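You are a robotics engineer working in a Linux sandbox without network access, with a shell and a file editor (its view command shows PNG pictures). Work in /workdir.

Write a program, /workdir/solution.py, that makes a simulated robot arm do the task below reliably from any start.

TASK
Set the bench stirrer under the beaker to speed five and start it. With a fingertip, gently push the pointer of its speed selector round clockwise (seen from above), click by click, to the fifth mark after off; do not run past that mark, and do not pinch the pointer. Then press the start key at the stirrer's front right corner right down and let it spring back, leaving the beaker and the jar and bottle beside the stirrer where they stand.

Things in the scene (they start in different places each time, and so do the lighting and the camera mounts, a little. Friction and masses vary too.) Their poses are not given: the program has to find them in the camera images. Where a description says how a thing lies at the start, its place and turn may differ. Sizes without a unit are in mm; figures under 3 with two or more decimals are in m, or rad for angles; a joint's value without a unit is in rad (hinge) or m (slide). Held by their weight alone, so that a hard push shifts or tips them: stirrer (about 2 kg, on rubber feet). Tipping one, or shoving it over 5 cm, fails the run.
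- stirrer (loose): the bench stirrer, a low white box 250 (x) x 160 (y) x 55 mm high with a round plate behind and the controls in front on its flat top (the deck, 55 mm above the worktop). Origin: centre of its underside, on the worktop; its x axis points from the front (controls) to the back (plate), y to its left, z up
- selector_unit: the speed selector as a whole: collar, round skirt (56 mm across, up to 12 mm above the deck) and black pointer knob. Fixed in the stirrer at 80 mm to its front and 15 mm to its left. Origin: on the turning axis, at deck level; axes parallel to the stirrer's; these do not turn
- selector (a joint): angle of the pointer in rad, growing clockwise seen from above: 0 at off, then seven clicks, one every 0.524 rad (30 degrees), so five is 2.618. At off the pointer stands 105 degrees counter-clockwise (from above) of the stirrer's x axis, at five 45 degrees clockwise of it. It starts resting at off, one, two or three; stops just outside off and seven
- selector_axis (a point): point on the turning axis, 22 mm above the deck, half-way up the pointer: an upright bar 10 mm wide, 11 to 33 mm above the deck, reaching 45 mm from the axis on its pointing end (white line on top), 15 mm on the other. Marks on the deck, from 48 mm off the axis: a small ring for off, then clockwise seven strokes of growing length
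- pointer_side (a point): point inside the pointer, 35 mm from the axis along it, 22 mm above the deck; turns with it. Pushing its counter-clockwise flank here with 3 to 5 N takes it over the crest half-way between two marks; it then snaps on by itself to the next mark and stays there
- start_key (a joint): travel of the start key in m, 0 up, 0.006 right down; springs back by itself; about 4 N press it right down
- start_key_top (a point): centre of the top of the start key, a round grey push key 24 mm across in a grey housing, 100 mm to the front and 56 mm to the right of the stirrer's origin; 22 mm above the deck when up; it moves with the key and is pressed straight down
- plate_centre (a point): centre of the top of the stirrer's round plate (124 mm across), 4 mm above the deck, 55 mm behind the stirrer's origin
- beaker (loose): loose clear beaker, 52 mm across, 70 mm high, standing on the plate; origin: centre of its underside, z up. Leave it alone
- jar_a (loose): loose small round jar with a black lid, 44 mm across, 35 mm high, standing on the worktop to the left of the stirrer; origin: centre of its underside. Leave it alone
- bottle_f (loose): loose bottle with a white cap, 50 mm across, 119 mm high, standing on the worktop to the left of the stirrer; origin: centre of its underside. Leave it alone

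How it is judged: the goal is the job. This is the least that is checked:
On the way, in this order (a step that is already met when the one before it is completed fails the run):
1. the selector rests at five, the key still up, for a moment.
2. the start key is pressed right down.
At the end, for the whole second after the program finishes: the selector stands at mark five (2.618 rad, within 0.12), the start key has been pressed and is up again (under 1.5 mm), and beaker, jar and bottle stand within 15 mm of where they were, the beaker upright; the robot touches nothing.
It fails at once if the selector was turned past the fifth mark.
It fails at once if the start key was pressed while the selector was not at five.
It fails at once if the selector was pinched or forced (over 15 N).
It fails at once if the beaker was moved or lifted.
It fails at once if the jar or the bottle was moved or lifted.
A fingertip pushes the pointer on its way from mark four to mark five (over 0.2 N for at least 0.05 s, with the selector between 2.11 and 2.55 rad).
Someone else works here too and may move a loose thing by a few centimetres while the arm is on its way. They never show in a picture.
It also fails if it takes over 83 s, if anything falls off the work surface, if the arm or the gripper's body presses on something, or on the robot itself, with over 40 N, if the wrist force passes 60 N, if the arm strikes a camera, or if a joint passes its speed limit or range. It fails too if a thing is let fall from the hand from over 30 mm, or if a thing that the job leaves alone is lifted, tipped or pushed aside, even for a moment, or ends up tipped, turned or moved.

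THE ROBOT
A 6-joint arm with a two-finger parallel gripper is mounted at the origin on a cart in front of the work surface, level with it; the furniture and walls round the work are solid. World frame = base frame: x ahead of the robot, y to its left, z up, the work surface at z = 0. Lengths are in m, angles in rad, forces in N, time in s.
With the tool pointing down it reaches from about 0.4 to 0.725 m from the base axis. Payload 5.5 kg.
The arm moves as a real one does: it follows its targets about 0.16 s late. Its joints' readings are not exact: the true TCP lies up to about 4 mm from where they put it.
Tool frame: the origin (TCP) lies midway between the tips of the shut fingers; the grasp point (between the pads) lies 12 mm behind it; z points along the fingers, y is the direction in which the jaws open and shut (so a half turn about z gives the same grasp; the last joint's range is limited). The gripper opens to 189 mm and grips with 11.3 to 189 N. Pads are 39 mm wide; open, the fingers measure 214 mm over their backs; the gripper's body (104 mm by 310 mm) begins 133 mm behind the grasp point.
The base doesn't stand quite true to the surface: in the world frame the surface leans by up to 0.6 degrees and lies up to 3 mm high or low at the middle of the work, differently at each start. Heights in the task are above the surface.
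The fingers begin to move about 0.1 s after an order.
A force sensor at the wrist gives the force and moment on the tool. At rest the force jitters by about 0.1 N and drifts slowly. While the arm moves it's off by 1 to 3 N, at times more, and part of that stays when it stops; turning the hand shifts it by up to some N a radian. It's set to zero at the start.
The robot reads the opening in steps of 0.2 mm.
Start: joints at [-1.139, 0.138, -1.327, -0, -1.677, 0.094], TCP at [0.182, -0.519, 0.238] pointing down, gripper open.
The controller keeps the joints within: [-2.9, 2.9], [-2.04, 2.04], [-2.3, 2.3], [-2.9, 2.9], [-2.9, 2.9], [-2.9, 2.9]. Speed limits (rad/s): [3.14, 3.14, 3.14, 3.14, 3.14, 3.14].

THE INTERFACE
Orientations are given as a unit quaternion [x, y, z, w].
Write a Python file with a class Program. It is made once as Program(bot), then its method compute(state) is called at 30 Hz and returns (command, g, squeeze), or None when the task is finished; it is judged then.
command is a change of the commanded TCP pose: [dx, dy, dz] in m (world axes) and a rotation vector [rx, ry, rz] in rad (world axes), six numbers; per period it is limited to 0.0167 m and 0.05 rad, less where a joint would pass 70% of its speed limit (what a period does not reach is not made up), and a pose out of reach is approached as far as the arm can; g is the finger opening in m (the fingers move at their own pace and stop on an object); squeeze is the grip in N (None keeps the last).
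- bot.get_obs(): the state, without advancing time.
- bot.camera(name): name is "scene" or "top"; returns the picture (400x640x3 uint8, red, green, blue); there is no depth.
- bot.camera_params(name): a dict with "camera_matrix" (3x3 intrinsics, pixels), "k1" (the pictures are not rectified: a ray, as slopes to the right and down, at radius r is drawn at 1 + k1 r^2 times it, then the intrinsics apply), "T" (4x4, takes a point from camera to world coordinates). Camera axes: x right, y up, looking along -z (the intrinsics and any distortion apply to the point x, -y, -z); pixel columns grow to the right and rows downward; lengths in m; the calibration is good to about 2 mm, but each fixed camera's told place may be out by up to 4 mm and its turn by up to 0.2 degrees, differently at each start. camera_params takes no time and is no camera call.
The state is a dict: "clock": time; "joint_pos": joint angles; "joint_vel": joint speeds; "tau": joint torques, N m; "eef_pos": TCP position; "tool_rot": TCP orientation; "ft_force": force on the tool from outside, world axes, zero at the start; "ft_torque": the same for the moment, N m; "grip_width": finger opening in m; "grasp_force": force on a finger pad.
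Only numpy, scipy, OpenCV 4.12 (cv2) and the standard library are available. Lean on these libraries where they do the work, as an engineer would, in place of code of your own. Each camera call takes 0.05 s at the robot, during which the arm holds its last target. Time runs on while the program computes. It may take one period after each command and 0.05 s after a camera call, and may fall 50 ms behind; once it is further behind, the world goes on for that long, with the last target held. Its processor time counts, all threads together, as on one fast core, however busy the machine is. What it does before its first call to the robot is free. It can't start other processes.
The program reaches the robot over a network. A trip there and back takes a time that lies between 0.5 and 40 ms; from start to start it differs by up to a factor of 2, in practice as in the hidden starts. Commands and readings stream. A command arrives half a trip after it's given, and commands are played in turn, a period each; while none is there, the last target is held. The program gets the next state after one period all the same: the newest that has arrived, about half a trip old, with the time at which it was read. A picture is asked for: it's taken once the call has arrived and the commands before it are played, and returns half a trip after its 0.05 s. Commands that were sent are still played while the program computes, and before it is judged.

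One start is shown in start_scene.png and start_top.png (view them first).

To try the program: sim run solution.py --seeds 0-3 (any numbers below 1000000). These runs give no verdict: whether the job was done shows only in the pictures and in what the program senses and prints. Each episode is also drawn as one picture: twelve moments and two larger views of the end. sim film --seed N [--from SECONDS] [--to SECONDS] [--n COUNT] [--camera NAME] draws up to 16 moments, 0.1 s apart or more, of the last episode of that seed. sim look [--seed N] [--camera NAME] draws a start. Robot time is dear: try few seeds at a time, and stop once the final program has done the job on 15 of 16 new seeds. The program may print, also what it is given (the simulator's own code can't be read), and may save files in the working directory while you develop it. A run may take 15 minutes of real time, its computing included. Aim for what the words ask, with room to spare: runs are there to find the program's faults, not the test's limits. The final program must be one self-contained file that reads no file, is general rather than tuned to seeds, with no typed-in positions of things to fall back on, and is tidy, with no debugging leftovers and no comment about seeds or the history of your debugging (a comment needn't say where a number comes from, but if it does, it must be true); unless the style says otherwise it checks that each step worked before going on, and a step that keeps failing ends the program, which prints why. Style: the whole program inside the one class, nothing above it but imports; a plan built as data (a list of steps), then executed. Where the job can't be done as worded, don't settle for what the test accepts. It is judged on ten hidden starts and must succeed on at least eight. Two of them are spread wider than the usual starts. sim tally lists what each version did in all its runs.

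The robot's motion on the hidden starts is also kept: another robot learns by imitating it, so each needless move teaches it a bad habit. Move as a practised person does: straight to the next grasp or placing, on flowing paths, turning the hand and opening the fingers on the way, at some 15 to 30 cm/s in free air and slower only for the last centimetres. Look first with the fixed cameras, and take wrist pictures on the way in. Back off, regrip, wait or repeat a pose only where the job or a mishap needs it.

View /workdir/start_scene.png

View /workdir/start_top.png

```bash
cd /workdir; ls -la; sim --help; sim run --help; sim look --help; sim film --help; nproc; python3 -c "import matplotlib; print('mpl')"
```

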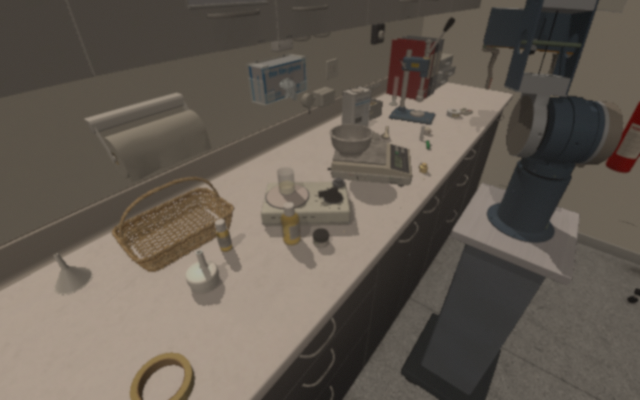

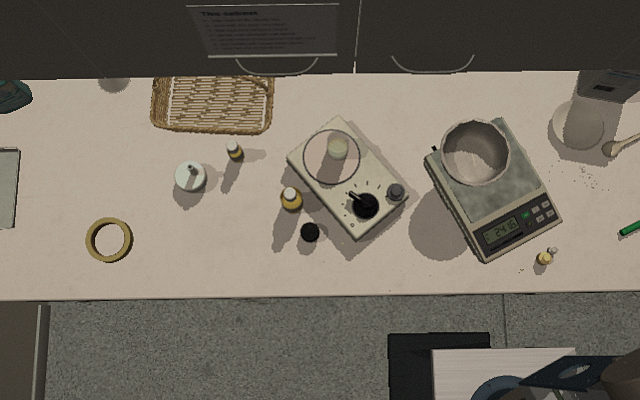

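```text
total 704
drwxr-xr-x  3 agent agent   4096 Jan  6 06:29 .
drwxr-xr-x 23 root  root    4096 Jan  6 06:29 ..
drwxr-xr-x  2 agent agent   4096 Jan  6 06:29 pics
-rw-r--r--  1 agent agent 268410 Jan  1  1970 start_scene.png
-rw-r--r--  1 agent agent 436095 Jan  1  1970 start_top.png
usage: sim [-h] {run,look,film,tally} ...

positional arguments:
  {run,look,film,tally}

options:
  -h, --help            show this help message and exit
usage: sim run [-h] [--seeds SEEDS] [--film] program

positional arguments:
  program

options:
  -h, --help     show this help message and exit
  --seeds SEEDS
  --film
usage: sim look [-h] [--seed SEED] [--camera CAMERA]

options:
  -h, --help       show this help message and exit
  --seed SEED
  --camera CAMERA
usage: sim film [-h] [--seed SEED] [--from START] [--to STOP] [--n N]
                [--camera CAMERA]

options:
  -h, --help       show this help message and exit
  --seed SEED
  --from START
  --to STOP
  --n N
  --camera CAMERA
4
Traceback (most recent call last):
  File "<string>", line 1, in <module>
    import matplotlib; print('mpl')
    ^^^^^^^^^^^^^^^^^
ModuleNotFoundError: No module named 'matplotlib'
```

```bash
cd /workdir; mkdir -p data; cat > grab.py <<'E'
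import numpy as np, cv2, pickle, time, os
class Program:
    def __init__(s, bot):
        s.bot=bot
    def compute(s, st):
        d={'st':st}
        for n in('top','scene'):
            d[n]=[s.bot.camera(n) for _ in range(3)]; d[n+'_p']=s.bot.camera_params(n)
        k=len(os.listdir('/workdir/data'))
        pickle.dump(d,open('/workdir/data/%s.pk'%time.time(),'wb'))
        print(st); print(d['top_p'],d['scene_p'])
        return None
E
time sim run grab.py --seeds 0-1; ls data pics; sim look --seed 2 --camera top; sim tally
```

```text
seed 0: ran (1.69 s)
  peaks (forces smoothed over 0.04 s; joint_speed as a share of its limit): {'wrist_N': 0.04, 'joint_speed': 0.0}
  printed:
    {'clock': 0.0, 'joint_pos': array([-1.13940141e+00,  1.37974799e-01, -1.32780415e+00,  1.12731025e-04,
           -1.67670355e+00,  9.35927681e-02]), 'joint_vel': array([ 0.00113781, -0.0008417 , -0.00236103, -0.00087825, -0.00201425,
           -0.00030764]), 'tau': array([-1.39983279e-01, -6.98803909e+01,  4.42987270e+01, -2.63061670e+00,
            7.22223621e-02,  3.62507406e-03]), 'eef_pos': array([ 0.18226763, -0.51871701,  0.2380372 ]), 'tool_rot': array([ 8.15912121e-01, -5.78175760e-01, -3.57477025e-04, -2.70756338e-04]), 'ft_force': array([0., 0., 0.]), 'ft_torque': array([-2.97137958e-05, -4.18082600e-04,  2.52902513e-04]), 'grasp_force': 0.0, 'grip_width': 0.18853}
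    {'camera_matrix': array([[601.09509594,   0.        , 324.94641933],
           [  0.        , 601.09509594, 200.91551175],
           [  0.        ,   0.        ,   1.        ]]), 'k1': -0.020116019249343135, 'T': array([[-0.00309428,  0.97885364, -0.20453847,  0.20979451],
           [-0.99998568, -0.00392175, -0.00364029,  0.38270183],
           [-0.00436546,  0.20452428,  0.97885176,  1.36442149],
           [ 0.        ,  0.        ,  0.        ,  1.        ]])} {'camera_matrix': array([[306.9855311 ,   0.        , 321.95453152],
           [  0.        , 306.9855311 , 197.05077382],
           [  0.        ,   0.        ,   1.        ]]), 'k1': -0.04587746717221503, 'T': array([[-0.78961132,  0.33563764, -0.51367436,  0.01961908],
           [-0.61309899, -0.46562144,  0.63820554,  0.88929831],
           [-0.024972  ,  0.81886754,  0.57343906,  0.55300709],
           [ 0.        ,  0.        ,  0.        ,  1.        ]])}
seed 1: ran (1.69 s)
  peaks (forces smoothed over 0.04 s; joint_speed as a share of its limit): {'wrist_N': 0.04, 'joint_speed': 0.0}
  printed:
    {'clock': 0.0, 'joint_pos': array([-1.13940319e+00,  1.37978856e-01, -1.32780875e+00,  1.05243556e-04,
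           -1.67670159e+00,  9.36017158e-02]), 'joint_vel': array([-0.00028182,  0.00051854, -0.00230211, -0.00043761,  0.00233549,
            0.00179215]), 'tau': array([ 4.18661087e-01, -7.00664766e+01,  4.42912763e+01, -2.53441240e+00,
            6.19121361e-02,  8.44873868e-03]), 'eef_pos': array([ 0.18226294, -0.51871764,  0.23803317]), 'tool_rot': array([ 8.15908793e-01, -5.78180455e-01, -3.62236115e-04, -2.69200620e-04]), 'ft_force': array([0., 0., 0.]), 'ft_torque': array([0.00484582, 0.00323036, 0.00182596]), 'grasp_force': 0.0, 'grip_width': 0.18853}
    {'camera_matrix': array([[601.09509594,   0.        , 324.94641933],
           [  0.        , 601.09509594, 200.91551175],
           [  0.        ,   0.        ,   1.        ]]), 'k1': -0.020116019249343135, 'T': array([[-0.01904018,  0.98485246, -0.17234588,  0.22306677],
           [-0.99980446, -0.01783419,  0.00854336,  0.3795949 ],
           [ 0.0053403 ,  0.17247484,  0.98499945,  1.36067483],
           [ 0.        ,  0.        ,  0.        ,  1.        ]])} {'camera_matrix': array([[306.9855311 ,   0.        , 321.95453152],
           [  0.        , 306.9855311 , 197.05077382],
           [  0.        ,   0.        ,   1.        ]]), 'k1': -0.04587746717221503, 'T': array([[-0.75639482,  0.37937819, -0.53285933,  0.03941306],
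           [-0.65410957, -0.4352719 ,  0.61861058,  0.91047178],
           [ 0.00274867,  0.81646222,  0.57739232,  0.55509943],
           [ 0.        ,  0.        ,  0.        ,  1.        ]])}
2 run
data:
1799216993.60821.pk
1799216993.920827.pk

pics:
picture: /workdir/pics/look_1.png
version 1, grab.py: 2 runs, on seeds 0-1; peak wrist force 0 N, highest fall 0 mm, largest shift of a thing to be left alone 0 mm
The program as it stands hasn't run.

real	0m13.116s
user	0m0.031s
sys	0m0.004s
```

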